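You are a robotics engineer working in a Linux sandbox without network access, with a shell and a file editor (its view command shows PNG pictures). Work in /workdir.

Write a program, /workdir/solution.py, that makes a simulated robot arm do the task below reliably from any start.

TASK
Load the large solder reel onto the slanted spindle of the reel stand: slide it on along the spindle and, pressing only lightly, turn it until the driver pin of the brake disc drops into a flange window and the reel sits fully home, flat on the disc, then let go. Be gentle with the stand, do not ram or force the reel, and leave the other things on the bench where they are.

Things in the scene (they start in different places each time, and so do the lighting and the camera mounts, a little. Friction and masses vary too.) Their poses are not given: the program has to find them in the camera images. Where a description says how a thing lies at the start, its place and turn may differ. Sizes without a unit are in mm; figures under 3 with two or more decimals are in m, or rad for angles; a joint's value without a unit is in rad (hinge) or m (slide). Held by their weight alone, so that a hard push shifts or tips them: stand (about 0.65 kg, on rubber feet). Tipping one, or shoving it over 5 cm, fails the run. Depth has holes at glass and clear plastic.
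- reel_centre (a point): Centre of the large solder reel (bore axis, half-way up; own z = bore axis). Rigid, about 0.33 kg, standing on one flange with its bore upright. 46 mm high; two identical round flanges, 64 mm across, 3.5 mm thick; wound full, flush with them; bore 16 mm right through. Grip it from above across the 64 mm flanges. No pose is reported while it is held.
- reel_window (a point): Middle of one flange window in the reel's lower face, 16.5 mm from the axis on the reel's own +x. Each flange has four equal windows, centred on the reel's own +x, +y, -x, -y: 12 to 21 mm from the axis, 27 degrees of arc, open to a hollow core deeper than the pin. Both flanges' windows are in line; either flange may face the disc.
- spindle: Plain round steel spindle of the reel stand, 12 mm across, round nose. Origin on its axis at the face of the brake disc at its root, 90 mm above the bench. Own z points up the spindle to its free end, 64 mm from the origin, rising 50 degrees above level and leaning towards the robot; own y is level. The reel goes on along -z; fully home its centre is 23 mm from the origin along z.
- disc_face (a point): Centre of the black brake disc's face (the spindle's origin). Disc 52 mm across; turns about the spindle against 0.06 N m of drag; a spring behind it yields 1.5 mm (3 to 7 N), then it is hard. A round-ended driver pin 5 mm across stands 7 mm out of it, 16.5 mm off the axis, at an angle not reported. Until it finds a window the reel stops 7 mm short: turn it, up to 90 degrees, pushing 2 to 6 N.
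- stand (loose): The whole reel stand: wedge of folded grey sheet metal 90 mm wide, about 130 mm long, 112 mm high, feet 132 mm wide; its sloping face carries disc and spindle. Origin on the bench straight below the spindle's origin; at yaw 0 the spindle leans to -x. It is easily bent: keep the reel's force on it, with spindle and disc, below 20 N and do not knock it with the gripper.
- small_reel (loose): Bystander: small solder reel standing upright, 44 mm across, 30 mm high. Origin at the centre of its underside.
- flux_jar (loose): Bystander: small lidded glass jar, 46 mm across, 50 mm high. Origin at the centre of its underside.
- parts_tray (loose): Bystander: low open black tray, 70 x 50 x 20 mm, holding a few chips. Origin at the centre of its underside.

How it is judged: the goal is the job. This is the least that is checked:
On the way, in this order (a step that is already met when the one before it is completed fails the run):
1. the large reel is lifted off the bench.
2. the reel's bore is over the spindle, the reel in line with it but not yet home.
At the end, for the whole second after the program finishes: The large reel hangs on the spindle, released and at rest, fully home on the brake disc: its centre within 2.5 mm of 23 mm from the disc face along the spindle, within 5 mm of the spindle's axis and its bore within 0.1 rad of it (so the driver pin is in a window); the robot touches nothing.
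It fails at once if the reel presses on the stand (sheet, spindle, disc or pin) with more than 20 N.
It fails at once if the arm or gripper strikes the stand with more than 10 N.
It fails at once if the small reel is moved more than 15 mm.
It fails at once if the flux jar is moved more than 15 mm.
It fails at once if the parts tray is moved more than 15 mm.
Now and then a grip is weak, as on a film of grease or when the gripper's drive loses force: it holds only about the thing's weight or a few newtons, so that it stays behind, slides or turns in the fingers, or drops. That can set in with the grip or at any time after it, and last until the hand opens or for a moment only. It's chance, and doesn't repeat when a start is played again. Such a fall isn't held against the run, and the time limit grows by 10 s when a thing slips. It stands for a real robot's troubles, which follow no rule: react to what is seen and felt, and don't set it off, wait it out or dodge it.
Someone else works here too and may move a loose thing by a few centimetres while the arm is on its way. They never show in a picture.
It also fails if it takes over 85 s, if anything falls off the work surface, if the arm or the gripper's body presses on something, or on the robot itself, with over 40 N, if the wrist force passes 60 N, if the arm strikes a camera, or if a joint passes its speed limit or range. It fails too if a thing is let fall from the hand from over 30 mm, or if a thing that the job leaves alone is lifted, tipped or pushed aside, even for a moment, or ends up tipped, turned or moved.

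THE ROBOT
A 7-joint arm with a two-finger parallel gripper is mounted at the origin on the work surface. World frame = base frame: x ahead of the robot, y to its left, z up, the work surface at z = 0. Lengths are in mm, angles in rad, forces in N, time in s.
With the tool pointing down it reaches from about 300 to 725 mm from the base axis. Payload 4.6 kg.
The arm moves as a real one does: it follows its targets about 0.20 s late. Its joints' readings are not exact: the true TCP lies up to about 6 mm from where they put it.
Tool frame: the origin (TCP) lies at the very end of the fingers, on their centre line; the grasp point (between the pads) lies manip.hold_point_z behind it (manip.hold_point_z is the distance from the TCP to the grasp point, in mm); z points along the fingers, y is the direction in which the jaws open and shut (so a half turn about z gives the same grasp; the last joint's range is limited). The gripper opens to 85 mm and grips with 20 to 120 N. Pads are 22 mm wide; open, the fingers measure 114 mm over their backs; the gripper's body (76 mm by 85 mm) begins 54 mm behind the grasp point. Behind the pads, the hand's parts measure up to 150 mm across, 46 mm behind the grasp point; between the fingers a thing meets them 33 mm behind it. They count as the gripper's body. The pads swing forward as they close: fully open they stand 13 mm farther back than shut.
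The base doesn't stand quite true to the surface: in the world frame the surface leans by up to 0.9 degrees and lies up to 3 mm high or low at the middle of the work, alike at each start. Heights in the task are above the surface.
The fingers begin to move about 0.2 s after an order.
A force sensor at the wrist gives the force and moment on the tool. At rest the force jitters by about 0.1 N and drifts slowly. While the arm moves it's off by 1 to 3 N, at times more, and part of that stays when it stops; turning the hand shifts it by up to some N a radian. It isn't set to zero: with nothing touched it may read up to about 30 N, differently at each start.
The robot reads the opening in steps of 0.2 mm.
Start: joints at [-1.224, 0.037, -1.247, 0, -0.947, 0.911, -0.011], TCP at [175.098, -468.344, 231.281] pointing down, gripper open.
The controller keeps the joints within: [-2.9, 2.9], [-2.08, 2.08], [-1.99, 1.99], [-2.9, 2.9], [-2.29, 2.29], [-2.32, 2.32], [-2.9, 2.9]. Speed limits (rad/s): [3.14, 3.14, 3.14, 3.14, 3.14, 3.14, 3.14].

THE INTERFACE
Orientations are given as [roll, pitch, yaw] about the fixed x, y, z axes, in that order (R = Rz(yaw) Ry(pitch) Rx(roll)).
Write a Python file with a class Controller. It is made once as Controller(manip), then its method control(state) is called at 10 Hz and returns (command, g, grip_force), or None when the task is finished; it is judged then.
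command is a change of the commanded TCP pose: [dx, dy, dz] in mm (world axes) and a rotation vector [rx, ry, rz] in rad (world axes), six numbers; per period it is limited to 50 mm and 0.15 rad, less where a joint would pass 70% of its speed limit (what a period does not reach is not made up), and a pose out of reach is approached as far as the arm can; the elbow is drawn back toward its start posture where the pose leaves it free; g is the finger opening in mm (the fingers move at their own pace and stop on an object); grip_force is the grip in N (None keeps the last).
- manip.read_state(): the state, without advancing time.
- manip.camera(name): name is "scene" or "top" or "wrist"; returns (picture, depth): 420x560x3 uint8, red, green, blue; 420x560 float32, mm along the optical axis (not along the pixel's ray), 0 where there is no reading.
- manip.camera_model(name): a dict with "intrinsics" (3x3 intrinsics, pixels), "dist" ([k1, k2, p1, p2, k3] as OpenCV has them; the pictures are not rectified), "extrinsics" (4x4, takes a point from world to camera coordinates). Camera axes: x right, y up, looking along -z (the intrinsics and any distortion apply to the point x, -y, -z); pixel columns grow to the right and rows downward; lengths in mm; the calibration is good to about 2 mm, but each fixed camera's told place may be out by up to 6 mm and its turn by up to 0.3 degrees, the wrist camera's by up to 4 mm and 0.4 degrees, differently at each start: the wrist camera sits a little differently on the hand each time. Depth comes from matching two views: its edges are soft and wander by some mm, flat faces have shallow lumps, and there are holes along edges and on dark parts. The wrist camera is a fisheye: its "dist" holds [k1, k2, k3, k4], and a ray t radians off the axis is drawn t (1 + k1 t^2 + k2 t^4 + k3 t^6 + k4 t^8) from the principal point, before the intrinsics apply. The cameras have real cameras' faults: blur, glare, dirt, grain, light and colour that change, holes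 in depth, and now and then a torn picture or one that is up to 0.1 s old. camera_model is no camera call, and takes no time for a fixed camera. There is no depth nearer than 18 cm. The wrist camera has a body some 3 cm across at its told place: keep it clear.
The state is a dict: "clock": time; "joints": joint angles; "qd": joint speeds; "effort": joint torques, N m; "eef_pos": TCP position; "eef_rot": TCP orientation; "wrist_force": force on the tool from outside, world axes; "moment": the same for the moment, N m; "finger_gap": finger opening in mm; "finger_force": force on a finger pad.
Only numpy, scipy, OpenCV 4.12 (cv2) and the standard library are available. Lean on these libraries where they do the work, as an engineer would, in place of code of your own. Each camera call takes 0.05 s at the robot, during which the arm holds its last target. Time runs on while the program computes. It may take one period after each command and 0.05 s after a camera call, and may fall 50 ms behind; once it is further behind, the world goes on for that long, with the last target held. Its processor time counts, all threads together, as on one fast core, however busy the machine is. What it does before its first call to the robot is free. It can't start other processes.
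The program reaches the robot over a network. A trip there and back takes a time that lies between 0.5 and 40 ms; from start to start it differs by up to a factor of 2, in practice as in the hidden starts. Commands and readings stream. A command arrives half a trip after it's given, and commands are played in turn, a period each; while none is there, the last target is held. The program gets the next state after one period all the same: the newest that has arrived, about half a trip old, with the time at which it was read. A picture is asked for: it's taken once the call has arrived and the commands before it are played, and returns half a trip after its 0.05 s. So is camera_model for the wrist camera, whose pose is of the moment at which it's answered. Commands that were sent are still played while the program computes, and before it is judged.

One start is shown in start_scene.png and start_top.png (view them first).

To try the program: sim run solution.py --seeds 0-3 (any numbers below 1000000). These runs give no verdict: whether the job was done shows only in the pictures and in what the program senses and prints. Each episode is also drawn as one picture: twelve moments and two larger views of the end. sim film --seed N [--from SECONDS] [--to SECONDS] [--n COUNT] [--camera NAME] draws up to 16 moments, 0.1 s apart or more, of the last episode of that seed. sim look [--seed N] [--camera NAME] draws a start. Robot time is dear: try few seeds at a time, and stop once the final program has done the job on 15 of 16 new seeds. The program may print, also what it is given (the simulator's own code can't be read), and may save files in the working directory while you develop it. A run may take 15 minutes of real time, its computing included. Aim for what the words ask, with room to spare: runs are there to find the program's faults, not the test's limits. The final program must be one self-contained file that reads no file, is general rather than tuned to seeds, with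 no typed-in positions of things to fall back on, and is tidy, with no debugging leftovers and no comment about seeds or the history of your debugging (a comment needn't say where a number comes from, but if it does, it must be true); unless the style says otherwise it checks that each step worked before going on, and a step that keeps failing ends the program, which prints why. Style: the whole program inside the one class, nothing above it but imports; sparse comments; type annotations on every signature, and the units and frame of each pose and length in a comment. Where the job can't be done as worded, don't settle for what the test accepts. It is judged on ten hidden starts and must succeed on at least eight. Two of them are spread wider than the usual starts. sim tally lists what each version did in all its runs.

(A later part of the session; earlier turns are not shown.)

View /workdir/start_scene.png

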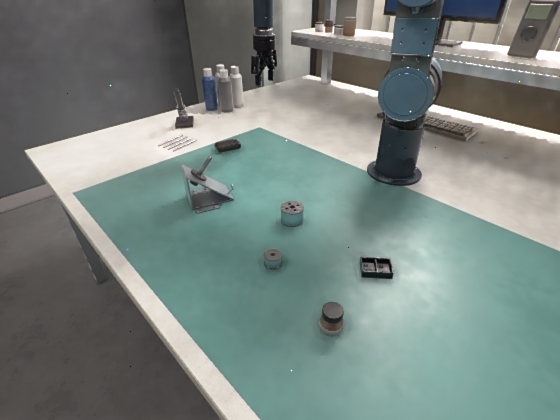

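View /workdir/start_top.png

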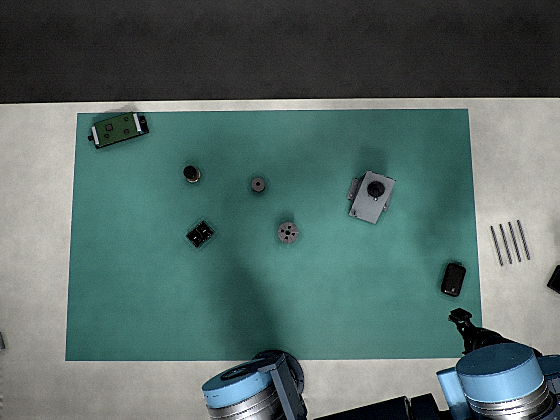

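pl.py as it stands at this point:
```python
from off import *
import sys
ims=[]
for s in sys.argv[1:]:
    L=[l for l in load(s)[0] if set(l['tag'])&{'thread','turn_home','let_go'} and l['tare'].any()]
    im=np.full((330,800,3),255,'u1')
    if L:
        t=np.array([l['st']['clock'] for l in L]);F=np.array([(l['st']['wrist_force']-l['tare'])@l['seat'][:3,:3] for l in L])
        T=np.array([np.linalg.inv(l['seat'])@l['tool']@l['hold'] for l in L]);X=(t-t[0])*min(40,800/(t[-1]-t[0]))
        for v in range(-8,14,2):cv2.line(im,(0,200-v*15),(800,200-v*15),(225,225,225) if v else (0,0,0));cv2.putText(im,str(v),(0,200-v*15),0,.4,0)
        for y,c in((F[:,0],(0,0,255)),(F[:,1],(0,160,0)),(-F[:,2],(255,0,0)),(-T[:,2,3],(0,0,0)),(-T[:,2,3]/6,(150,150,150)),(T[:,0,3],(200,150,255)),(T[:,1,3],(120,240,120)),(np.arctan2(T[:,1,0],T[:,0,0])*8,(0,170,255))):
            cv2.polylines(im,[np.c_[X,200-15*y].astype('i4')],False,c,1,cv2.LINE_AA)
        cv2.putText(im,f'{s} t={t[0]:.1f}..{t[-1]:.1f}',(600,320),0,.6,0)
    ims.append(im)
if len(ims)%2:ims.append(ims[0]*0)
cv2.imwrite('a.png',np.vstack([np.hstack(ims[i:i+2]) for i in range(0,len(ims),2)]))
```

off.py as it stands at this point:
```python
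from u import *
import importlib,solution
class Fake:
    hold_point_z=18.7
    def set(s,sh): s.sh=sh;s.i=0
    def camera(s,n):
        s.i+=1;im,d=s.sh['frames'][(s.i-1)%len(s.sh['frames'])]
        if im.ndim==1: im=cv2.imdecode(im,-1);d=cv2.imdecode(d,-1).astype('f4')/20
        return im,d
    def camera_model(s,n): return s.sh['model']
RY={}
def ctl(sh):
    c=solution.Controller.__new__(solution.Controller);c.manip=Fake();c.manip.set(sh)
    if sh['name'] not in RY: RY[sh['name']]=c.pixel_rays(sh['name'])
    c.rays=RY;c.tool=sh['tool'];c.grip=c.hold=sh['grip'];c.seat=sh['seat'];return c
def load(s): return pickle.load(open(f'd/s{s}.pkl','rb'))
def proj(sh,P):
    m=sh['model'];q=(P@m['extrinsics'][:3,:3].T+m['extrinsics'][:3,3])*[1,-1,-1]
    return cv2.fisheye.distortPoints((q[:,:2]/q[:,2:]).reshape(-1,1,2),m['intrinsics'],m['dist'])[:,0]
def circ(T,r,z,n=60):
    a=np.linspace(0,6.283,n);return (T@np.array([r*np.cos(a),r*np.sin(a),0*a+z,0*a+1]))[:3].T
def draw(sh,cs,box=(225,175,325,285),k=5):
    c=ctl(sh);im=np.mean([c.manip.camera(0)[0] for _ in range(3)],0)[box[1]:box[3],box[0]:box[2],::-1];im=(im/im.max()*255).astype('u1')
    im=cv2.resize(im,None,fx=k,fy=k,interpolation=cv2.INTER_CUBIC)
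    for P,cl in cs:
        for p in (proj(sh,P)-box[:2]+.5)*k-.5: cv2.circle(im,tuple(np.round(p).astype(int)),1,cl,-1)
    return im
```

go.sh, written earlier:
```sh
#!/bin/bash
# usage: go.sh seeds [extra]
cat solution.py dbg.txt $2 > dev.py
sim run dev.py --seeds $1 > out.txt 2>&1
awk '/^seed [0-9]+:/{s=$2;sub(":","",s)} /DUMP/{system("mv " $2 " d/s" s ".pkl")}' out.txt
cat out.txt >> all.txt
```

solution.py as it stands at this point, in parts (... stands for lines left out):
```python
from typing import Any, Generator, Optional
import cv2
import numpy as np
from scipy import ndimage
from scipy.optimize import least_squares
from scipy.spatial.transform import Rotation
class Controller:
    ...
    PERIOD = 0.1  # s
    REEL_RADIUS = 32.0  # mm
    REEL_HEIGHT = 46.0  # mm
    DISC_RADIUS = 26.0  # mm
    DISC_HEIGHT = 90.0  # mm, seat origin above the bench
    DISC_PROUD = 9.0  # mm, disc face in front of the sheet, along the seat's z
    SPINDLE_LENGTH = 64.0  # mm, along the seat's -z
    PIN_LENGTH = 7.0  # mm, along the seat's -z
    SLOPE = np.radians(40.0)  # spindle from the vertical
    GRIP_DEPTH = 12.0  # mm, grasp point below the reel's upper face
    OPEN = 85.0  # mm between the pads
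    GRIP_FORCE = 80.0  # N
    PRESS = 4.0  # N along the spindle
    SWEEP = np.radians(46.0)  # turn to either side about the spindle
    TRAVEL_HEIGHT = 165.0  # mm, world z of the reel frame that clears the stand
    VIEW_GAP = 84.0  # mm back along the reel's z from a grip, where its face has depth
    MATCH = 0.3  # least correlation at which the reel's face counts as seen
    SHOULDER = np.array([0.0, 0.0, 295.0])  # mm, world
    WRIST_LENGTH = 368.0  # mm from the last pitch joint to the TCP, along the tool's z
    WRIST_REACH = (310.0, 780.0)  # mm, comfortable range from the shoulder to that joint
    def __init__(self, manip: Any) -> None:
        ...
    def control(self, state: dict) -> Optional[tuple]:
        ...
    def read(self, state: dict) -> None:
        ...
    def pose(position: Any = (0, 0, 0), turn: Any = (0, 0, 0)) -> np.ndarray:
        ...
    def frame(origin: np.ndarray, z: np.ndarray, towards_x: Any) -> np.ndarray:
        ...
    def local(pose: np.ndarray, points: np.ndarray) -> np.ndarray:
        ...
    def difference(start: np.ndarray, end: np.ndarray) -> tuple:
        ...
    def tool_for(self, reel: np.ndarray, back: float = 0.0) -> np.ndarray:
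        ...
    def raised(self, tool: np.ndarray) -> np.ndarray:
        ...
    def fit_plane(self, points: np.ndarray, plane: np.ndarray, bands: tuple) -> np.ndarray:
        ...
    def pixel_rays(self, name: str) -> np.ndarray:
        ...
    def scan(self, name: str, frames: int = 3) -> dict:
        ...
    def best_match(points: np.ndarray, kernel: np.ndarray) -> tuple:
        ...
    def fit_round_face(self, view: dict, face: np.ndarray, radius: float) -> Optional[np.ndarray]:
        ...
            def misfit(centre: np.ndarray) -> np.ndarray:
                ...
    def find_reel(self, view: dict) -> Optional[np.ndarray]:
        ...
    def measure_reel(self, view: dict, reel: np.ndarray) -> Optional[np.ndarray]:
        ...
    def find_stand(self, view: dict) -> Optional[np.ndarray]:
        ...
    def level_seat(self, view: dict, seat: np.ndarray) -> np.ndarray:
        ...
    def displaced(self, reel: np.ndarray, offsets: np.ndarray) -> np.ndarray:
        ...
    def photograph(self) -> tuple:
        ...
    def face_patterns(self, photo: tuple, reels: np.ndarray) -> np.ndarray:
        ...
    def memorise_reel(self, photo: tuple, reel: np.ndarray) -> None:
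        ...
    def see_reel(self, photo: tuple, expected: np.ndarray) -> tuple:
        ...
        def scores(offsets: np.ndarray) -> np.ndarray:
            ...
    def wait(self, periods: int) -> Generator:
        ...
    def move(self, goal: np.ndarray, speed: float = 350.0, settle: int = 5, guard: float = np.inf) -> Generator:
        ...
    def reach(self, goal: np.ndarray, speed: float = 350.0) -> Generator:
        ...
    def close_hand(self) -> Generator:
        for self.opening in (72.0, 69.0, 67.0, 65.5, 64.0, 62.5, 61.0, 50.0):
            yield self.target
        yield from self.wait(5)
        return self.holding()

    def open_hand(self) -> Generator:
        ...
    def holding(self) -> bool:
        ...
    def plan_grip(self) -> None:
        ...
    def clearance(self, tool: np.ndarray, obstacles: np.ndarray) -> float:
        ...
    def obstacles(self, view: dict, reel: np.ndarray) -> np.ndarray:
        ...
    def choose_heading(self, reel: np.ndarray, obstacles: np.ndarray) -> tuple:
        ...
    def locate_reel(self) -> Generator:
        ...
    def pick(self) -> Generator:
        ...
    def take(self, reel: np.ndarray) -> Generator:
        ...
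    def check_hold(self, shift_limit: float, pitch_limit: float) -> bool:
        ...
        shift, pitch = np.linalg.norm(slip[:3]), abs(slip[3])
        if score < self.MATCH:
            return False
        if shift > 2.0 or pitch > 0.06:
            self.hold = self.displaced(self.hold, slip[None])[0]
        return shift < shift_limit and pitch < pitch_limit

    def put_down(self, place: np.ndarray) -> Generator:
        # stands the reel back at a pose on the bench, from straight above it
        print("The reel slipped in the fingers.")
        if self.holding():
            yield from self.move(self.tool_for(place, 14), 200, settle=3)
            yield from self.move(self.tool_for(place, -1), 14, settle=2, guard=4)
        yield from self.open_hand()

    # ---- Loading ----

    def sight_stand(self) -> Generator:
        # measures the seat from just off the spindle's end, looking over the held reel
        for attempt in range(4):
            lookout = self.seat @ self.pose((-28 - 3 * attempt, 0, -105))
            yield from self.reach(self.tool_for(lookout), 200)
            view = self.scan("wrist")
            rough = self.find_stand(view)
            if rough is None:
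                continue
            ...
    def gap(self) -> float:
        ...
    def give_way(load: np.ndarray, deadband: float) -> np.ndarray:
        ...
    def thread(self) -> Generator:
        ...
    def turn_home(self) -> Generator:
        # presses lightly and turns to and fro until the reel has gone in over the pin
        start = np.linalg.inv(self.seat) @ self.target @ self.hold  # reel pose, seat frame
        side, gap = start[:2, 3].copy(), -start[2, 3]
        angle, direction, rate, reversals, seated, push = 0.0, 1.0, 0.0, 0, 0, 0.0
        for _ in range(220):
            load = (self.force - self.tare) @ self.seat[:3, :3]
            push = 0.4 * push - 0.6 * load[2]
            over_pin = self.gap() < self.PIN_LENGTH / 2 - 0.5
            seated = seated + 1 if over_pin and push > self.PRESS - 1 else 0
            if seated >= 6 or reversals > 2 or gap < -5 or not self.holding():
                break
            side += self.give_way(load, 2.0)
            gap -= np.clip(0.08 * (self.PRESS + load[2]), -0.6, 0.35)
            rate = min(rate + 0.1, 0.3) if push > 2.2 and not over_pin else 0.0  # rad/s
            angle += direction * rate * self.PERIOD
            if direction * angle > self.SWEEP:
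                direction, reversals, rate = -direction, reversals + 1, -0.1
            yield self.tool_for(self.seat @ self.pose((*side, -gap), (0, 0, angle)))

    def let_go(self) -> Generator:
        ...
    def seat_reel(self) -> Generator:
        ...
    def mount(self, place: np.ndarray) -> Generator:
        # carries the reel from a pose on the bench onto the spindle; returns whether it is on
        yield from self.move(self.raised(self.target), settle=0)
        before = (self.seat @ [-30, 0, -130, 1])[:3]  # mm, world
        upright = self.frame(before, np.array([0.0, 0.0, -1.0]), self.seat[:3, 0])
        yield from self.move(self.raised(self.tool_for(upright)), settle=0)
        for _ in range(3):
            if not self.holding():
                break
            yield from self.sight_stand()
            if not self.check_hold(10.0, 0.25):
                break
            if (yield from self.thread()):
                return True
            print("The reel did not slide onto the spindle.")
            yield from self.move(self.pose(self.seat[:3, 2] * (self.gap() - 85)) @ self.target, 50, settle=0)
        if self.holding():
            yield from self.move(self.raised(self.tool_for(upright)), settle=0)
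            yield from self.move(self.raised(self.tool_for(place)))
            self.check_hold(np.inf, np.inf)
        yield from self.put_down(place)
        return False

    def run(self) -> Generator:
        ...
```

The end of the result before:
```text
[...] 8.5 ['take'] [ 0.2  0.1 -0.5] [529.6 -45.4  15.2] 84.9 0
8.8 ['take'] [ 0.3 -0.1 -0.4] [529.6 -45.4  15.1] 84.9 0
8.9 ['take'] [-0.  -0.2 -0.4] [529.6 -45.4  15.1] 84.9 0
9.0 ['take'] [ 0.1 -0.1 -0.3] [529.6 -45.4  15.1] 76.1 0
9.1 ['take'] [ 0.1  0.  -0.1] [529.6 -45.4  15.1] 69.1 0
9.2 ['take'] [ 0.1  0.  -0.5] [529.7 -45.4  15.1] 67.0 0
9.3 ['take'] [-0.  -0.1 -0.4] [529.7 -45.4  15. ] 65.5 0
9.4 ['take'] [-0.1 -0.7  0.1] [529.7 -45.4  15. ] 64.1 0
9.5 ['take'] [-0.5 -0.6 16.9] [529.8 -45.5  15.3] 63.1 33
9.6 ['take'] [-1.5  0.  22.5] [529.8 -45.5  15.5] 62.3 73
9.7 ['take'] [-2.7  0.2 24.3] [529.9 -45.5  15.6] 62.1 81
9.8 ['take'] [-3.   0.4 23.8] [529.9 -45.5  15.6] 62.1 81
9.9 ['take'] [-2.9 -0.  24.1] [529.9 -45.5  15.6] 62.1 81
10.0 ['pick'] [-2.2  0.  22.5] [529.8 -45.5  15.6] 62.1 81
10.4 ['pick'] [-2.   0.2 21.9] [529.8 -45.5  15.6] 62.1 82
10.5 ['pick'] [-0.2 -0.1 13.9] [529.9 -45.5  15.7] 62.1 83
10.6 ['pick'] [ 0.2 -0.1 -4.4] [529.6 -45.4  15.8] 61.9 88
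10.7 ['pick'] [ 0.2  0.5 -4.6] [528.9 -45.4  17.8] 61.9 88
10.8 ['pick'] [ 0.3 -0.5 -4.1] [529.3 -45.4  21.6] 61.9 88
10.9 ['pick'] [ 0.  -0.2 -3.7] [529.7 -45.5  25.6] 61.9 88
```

```bash
cd /workdir; python3 - <<'E'
s=open('solution.py').read()
s=s.replace('''        for self.opening in (72.0, 69.0, 67.0, 65.5, 64.0, 62.5, 61.0, 50.0):
            yield self.target
        yield from self.wait(5)
''','''        # The hand draws back as the pads swing forward, so as not to push the reel.
        for self.opening in (72.0, 69.0, 67.0, 65.5, 64.0, 63.2, 62.4, 61.0, 50.0):
            yield self.target @ self.pose((0, 0, -0.3 * (62 < self.opening < 66)))
        yield from self.wait(3)
''')
a=s.index("    def put_down(");b=s.index("    # ---- Loading")
s=s[:a]+'''    def put_down(self, place: np.ndarray) -> Generator:
        # stands the reel back at a pose on the bench, from straight above it
        if self.holding():
            doubt = 5.0 if self.check_hold(np.inf, np.inf) else 20.0  # mm, world z
            yield from self.move(self.tool_for(place, doubt), 200, settle=3)
            resting = yield from self.wait(2)
            for height in np.arange(doubt, -6.0, -0.4):
                if self.force[2] - resting[2] > 1.5 or not self.holding():
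                    yield self.tool
                    break
                yield self.tool_for(place, height)
        yield from self.open_hand()

'''+s[b:]
s=s.replace('''            yield from self.move(self.raised(self.tool_for(place)))
            self.check_hold(np.inf, np.inf)
''','''            yield from self.move(self.raised(self.tool_for(place)))
''')
s=s.replace("over_pin = self.gap() < self.PIN_LENGTH / 2 - 0.5","over_pin = self.gap() < self.PIN_LENGTH / 2 - 1")
open('solution.py','w').write(s)
E
./go.sh 3-10; grep -v -e level_seat -e drawn -e DUMP -e find_ -e let_go -e 'mount True' -e 'check_hold True' -e ' pick P' -e 'take True' out.txt;python3 pl.py 3 4 5 6 7 8 9 10
```

View /workdir/a.png

```text
seed 3: ran (37.99 s, 0.6 s of it while the program computed)
  peaks (forces smoothed over 0.04 s; joint_speed as a share of its limit): {'wrist_N': 4.4, 'joint_speed': 0.56}; upsets: ['reel was moved 25 mm at 2.6 s']
  printed:
    #0.1 choose_heading P[355.6 285.8  -0.6] z[ 0.003 -0.016 -1.   ] inf
    #3.9 choose_heading P[340.3 309.6  -2.8] z[-0.004 -0.018 -1.   ] inf
    #5.5 measure_reel P[341.7 309.8  -3.8] z[-0.004 -0.018 -1.   ]
    #7.5 see_reel [-0.01  0.24  0.44  0.01  0.01] 0.8
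    #10.9 see_reel [-0.07  0.19 -0.25  0.   -0.  ] 0.93
    #12.4 see_reel [-0.14 -0.13  0.19  0.01 -0.01] 0.99
    #17.7 sight_stand None
    #17.7 see_reel [ 0.69 -0.51  0.69  0.05 -0.01] 0.75
    #25.5 thread True
    #32.7 turn_home None
    #36.2 measure_reel P[ 406.4 -212.    91.6] z[ 0.579 -0.279 -0.766]
    The reel is home: -0.1 mm from the disc.
seed 4: ran (34.43 s, 0.6 s of it while the program computed)
  peaks (forces smoothed over 0.04 s; joint_speed as a share of its limit): {'wrist_N': 6.89, 'joint_speed': 0.33}
  printed:
    #0.1 choose_heading P[622.6 117.9  -1. ] z[ 0.002 -0.013 -1.   ] 24.55
    #3.7 choose_heading P[625.2 120.8  -4.2] z[-0.006 -0.014 -1.   ] 21.08
    #5.3 measure_reel P[624.6 120.1  -5.7] z[-0.006 -0.014 -1.   ]
    #7.3 see_reel [ 0.14  0.05  0.42  0.01 -0.01] 0.76
    #10.7 see_reel [-0.11  0.12  0.14  0.01  0.  ] 0.87
    #12.2 see_reel [-0.33 -0.18  0.21 -0.01  0.01] 0.96
    #16.8 sight_stand None
    #16.8 see_reel [ 0.31  0.04  0.38  0.01 -0.01] 0.46
    #24.7 thread True
    #29.9 turn_home None
    #32.7 measure_reel P[ 612.2 -267.3   89.1] z[ 0.45  -0.465 -0.763]
    The reel is home: -0.1 mm from the disc.
seed 5: ran (35.58 s, 0.57 s of it while the program computed)
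  peaks (forces smoothed over 0.04 s; joint_speed as a share of its limit): {'wrist_N': 6.39, 'joint_speed': 0.63}
  printed:
    #0.1 choose_heading P[709.7 120.9  -4. ] z[ 0.004 -0.012 -1.   ] 57.75
    #3.9 choose_heading P[709.3 120.7  -4.6] z[-0.003 -0.017 -1.   ] 59.43
    #5.5 measure_reel P[709.2 121.6  -5.5] z[-0.003 -0.017 -1.   ]
    #7.4 see_reel [-0.01 -0.51  0.13 -0.    0.01] 0.92
    #10.7 see_reel [ 0.13  0.78 -0.06 -0.    0.  ] 0.93
    #12.2 see_reel [-0.15  0.1   0.02 -0.    0.  ] 0.99
    #17.1 sight_stand None
    #17.1 see_reel [ 0.64  0.39 -0.15  0.02  0.01] 0.79
    #24.8 thread True
    #31.0 turn_home None
    #33.9 measure_reel P[ 460.1 -168.8   90. ] z[ 0.51  -0.401 -0.761]
    The reel is home: -0.1 mm from the disc.
seed 6: ran (43.76 s, 0.39 s of it while the program computed)
  peaks (forces smoothed over 0.04 s; joint_speed as a share of its limit): {'wrist_N': 7.67, 'joint_speed': 0.37}
  printed:
    #0.0 choose_heading P[454.7  93.7  -0.2] z[ 0.005 -0.017 -1.   ] 89.77
    #3.1 choose_heading P[451.2  96.9   2. ] z[-0.006 -0.014 -1.   ] 78.05
    #4.6 measure_reel P[453.9  96.7   0.7] z[-0.006 -0.014 -1.   ]
    #6.5 see_reel [ 0.07 -0.01  0.41  0.    0.  ] 0.88
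    #9.8 see_reel [-0.17  1.02 -0.22  0.   -0.  ] 0.93
    #11.2 see_reel [ 0.1   0.12  0.09 -0.   -0.  ] 0.97
    #15.5 sight_stand None
    #15.5 see_reel [-1.63  0.46  2.09 -0.01  0.02] 0.68
    #22.8 thread False
    The reel did not slide onto the spindle.
    #24.7 sight_stand None
    #24.7 see_reel [ 0.22 -0.1  -0.79 -0.16 -0.  ] 0.57
    #32.5 thread True
    #38.6 turn_home None
    #42.0 measure_reel P[ 528.7 -143.5   92.4] z[ 0.533 -0.364 -0.764]
    The reel is home: -0.1 mm from the disc.
seed 7: ran (33.83 s, 0.38 s of it while the program computed)
  peaks (forces smoothed over 0.04 s; joint_speed as a share of its limit): {'wrist_N': 4.37, 'joint_speed': 0.37}
  printed:
    #0.1 choose_heading P[508.8  51.9   2.8] z[ 0.007 -0.014 -1.   ] 97.59
    #3.2 choose_heading P[508.2  54.8  -0.1] z[-0.008 -0.016 -1.   ] 87.33
    #4.8 measure_reel P[508.   55.1  -1.1] z[-0.008 -0.016 -1.   ]
    #6.7 see_reel [ 0.18  0.04  0.33  0.02 -0.  ] 0.78
    #10.0 see_reel [-0.39 -1.34 -0.15  0.    0.  ] 0.91
    #11.5 see_reel [ 0.25  0.01 -0.11 -0.   -0.  ] 0.99
    #15.8 sight_stand None
    #15.8 see_reel [ 0.59 -0.1   1.    0.05  0.  ] 0.64
    #23.4 thread True
    #29.1 turn_home None
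    #32.1 measure_reel P[ 499.1 -268.5   91.5] z[ 0.49  -0.418 -0.765]
    The reel is home: 0.0 mm from the disc.
seed 8: ran (38.13 s, 0.68 s of it while the program computed)
  peaks (forces smoothed over 0.04 s; joint_speed as a share of its limit): {'wrist_N': 6.86, 'joint_speed': 0.35}; upsets: ['reel was moved 16 mm at 3.2 s']
  printed:
    #0.1 choose_heading P[595.6  85.    3.6] z[ 0.003 -0.013 -1.   ] 22.51
    #3.7 choose_heading P[598.2 102.6  -1.3] z[-0.005 -0.019 -1.   ] 26.79
    #6.7 measure_reel P[598.1 101.2  -2. ] z[-0.005 -0.019 -1.   ]
    #8.8 see_reel [ 0.07 -0.65  0.24  0.   -0.01] 0.76
    #12.2 see_reel [-0.28 -1.25  0.19 -0.   -0.01] 0.93
    #13.8 see_reel [ 0.06  0.06  0.08  0.   -0.  ] 0.99
    #18.5 sight_stand None
    #18.5 see_reel [2.51 0.41 7.28 0.07 0.02] 0.58
    #26.4 thread True
    #32.9 turn_home None
    #36.3 measure_reel P[ 553.9 -203.8   89.6] z[ 0.61  -0.199 -0.767]
    The reel is home: 0.0 mm from the disc.
seed 9: ran (36.01 s, 0.88 s of it while the program computed)
  peaks (forces smoothed over 0.04 s; joint_speed as a share of its limit): {'wrist_N': 7.16, 'joint_speed': 0.33}; upsets: ['reel was moved 22 mm at 3.4 s']
  printed:
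    #0.1 choose_heading P[637.7 171.9   1.1] z[ 0.005 -0.013 -1.   ] 26.87
    #4.0 choose_heading P[607.4 159.6  -1.8] z[-0.001 -0.02  -1.   ] 27.85
    #7.6 measure_reel P[610.  158.8  -2.8] z[-0.001 -0.02  -1.   ]
    #9.6 see_reel [ 0.06 -0.09 -0.12  0.03  0.01] 0.87
    #12.9 see_reel [-0.01  1.84  0.09 -0.    0.01] 0.89
    #14.4 see_reel [-0.23 -0.04  0.34  0.    0.  ] 0.98
    #19.3 sight_stand None
    #19.3 see_reel [ 0.32 -0.02  0.5   0.03  0.01] 0.68
    #26.9 thread True
    #31.4 turn_home None
    #34.2 measure_reel P[ 551.9 -220.1   90.7] z[ 0.614 -0.202 -0.763]
    The reel is home: -0.4 mm from the disc.
seed 10: ran (34.41 s, 0.37 s of it while the program computed)
  peaks (forces smoothed over 0.04 s; joint_speed as a share of its limit): {'wrist_N': 5.12, 'joint_speed': 0.35}
  printed:
    #0.1 choose_heading P[499.7 202.1  -2.5] z[ 0.003 -0.009 -1.   ] 78.95
    #3.7 choose_heading P[493.3 204.8  -3.9] z[-0.004 -0.014 -1.   ] 25.74
    #5.3 measure_reel P[495.1 203.8  -5.2] z[-0.004 -0.014 -1.   ]
    #7.3 see_reel [ 0.29  0.08 -0.15  0.03  0.02] 0.79
    #10.6 see_reel [ 0.21 -1.95 -0.68 -0.    0.01] 0.94
    #12.1 see_reel [0.01 0.08 0.16 0.   0.  ] 0.99
    #17.3 sight_stand None
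    #17.3 see_reel [ 0.63 -0.33  1.39  0.07  0.05] 0.64
    #24.9 thread True
    #29.8 turn_home None
    #32.6 measure_reel P[ 510.6 -313.1   88.5] z[ 0.473 -0.443 -0.762]
    The reel is home: -0.5 mm from the disc.
8 run
```

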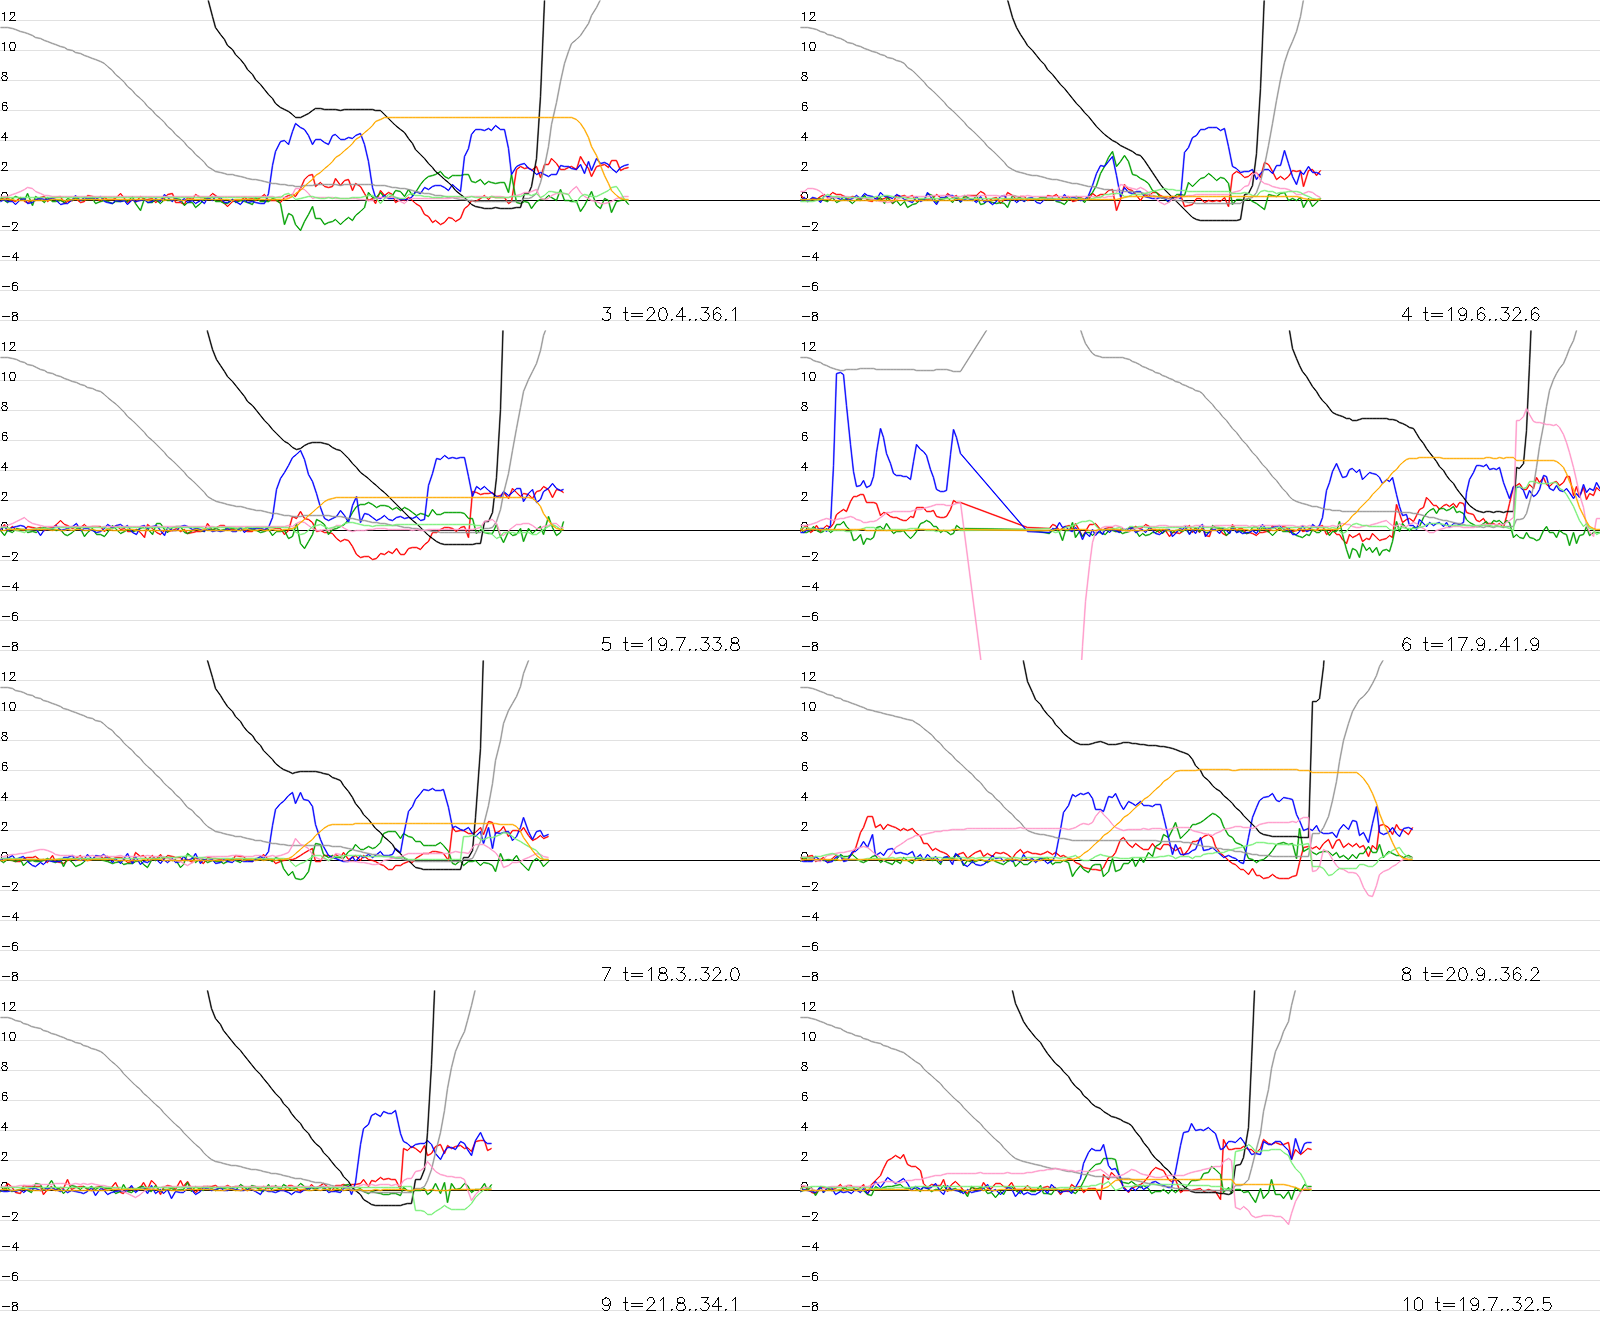

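```bash
cd /workdir; cat > sl.py <<'E'
from off import *
import sys
rows=[]
for s in sys.argv[1:]:
    L,S,_=load(s);r=[]
    for sh in S:
        if sh['tag'][-1:]==['check_hold']:
            l=[l for l in L if l['st']['clock']>sh['t']][0];T=sh['tool']@l['hold']
            r.append(draw(sh,[(circ(T,a,b,40),(0,0,255)) for a,b in((32,-46),(8,-46),(32,0))],(225,165,325,285),4))
    r=(r+[r[0]*0]*4)[:4];rows.append(np.hstack(r))
    print(s,' '.join(f"{l['st']['clock']:.1f}:{l['st']['finger_gap']:.1f}/{l['st']['finger_force']:.0f}" for l in L[85::6]))
cv2.imwrite('a.png',np.vstack(rows))
E
python3 sl.py 6 8 10; sim tally
```

View /workdir/a.png

```text
6 10.3:61.8/87 10.9:61.8/87 11.8:61.8/87 12.4:61.8/87 13.0:61.8/87 13.6:61.8/87 14.2:61.8/87 14.8:61.8/88 15.4:61.8/88 16.5:61.8/88 17.1:61.5/91 17.7:61.5/91 18.3:61.5/91 18.9:61.5/91 19.5:61.5/91 20.1:61.5/91 20.7:61.5/91 21.3:61.5/91 21.9:61.5/91 22.5:61.5/91 23.1:61.5/91 23.7:61.5/91 24.3:61.5/91 25.5:61.5/91 26.1:61.5/91 26.7:61.5/91 27.3:61.5/91 27.9:61.5/91 28.5:61.5/91 29.1:61.5/91 29.7:61.5/91 30.3:61.5/91 30.9:61.5/91 31.5:61.5/91 32.1:61.5/91 32.7:61.5/91 33.3:61.5/91 33.9:61.5/91 34.5:61.5/91 35.1:61.5/91 35.7:61.5/91 36.3:61.5/91 36.9:61.5/91 37.5:61.5/91 38.1:61.5/91 38.7:61.5/91 39.3:77.1/0 39.9:84.9/0 40.5:84.9/0 41.1:84.9/0 41.7:84.9/0
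8 10.4:84.9/0 11.3:78.4/0 11.9:62.9/35 12.9:61.9/87 13.5:61.9/87 14.5:61.9/87 15.1:61.9/87 15.7:61.9/87 16.3:61.9/87 16.9:61.1/89 17.5:61.1/89 18.1:61.1/89 19.3:61.1/89 19.9:61.1/89 20.5:61.1/89 21.1:61.1/89 21.7:61.1/89 22.3:61.1/89 22.9:61.1/90 23.5:61.1/90 24.1:61.1/89 24.7:61.1/89 25.3:61.1/89 25.9:61.1/89 26.5:61.1/89 27.1:61.1/89 27.7:61.1/90 28.3:61.1/90 28.9:61.1/90 29.5:61.1/90 30.1:61.1/90 30.7:61.1/90 31.3:61.1/90 31.9:61.1/89 32.5:61.1/90 33.1:61.1/90 33.7:84.9/0 34.3:84.9/0 34.9:84.9/0 35.5:84.9/0 36.1:84.9/0
10 10.4:62.3/75 11.3:62.1/88 11.9:62.1/88 12.9:62.1/88 13.5:62.1/88 14.1:62.1/88 14.7:62.1/88 15.3:62.1/88 15.9:62.1/88 16.5:62.1/88 17.1:62.1/88 18.2:62.1/88 18.8:62.1/88 19.4:62.1/88 20.0:62.1/88 20.6:62.1/88 21.2:62.1/88 21.8:62.1/88 22.4:62.1/88 23.0:62.1/88 23.6:62.1/88 24.2:62.1/88 24.8:62.1/88 25.4:62.1/88 26.0:62.1/88 26.6:62.1/88 27.2:62.1/88 27.8:62.1/88 28.4:62.1/88 29.0:62.1/88 29.6:62.1/88 30.2:63.1/33 30.8:84.9/0 31.4:84.9/0 32.0:84.9/0 32.6:84.9/0
version 1, probe.py: 2 runs, on seeds 0-1; peak wrist force 0 N, highest fall 0 mm, largest shift of a thing to be left alone 0 mm
version 2, probe2.py: 3 runs, on seeds 0-1,6; peak wrist force 28 N, highest fall 0 mm, largest shift of a thing to be left alone 0 mm
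version 3, dev.py: 3 runs, on seeds 0-2; peak wrist force 30 N, highest fall 0 mm, largest shift of a thing to be left alone 0 mm
version 4, dev.py: 3 runs, on seeds 0-2; peak wrist force 25 N, highest fall 0 mm, largest shift of a thing to be left alone 0 mm
version 5, dev.py: 8 runs, on seeds 3-10; peak wrist force 8 N, highest fall 0 mm, largest shift of a thing to be left alone 0 mm
The program as it stands hasn't run.
```

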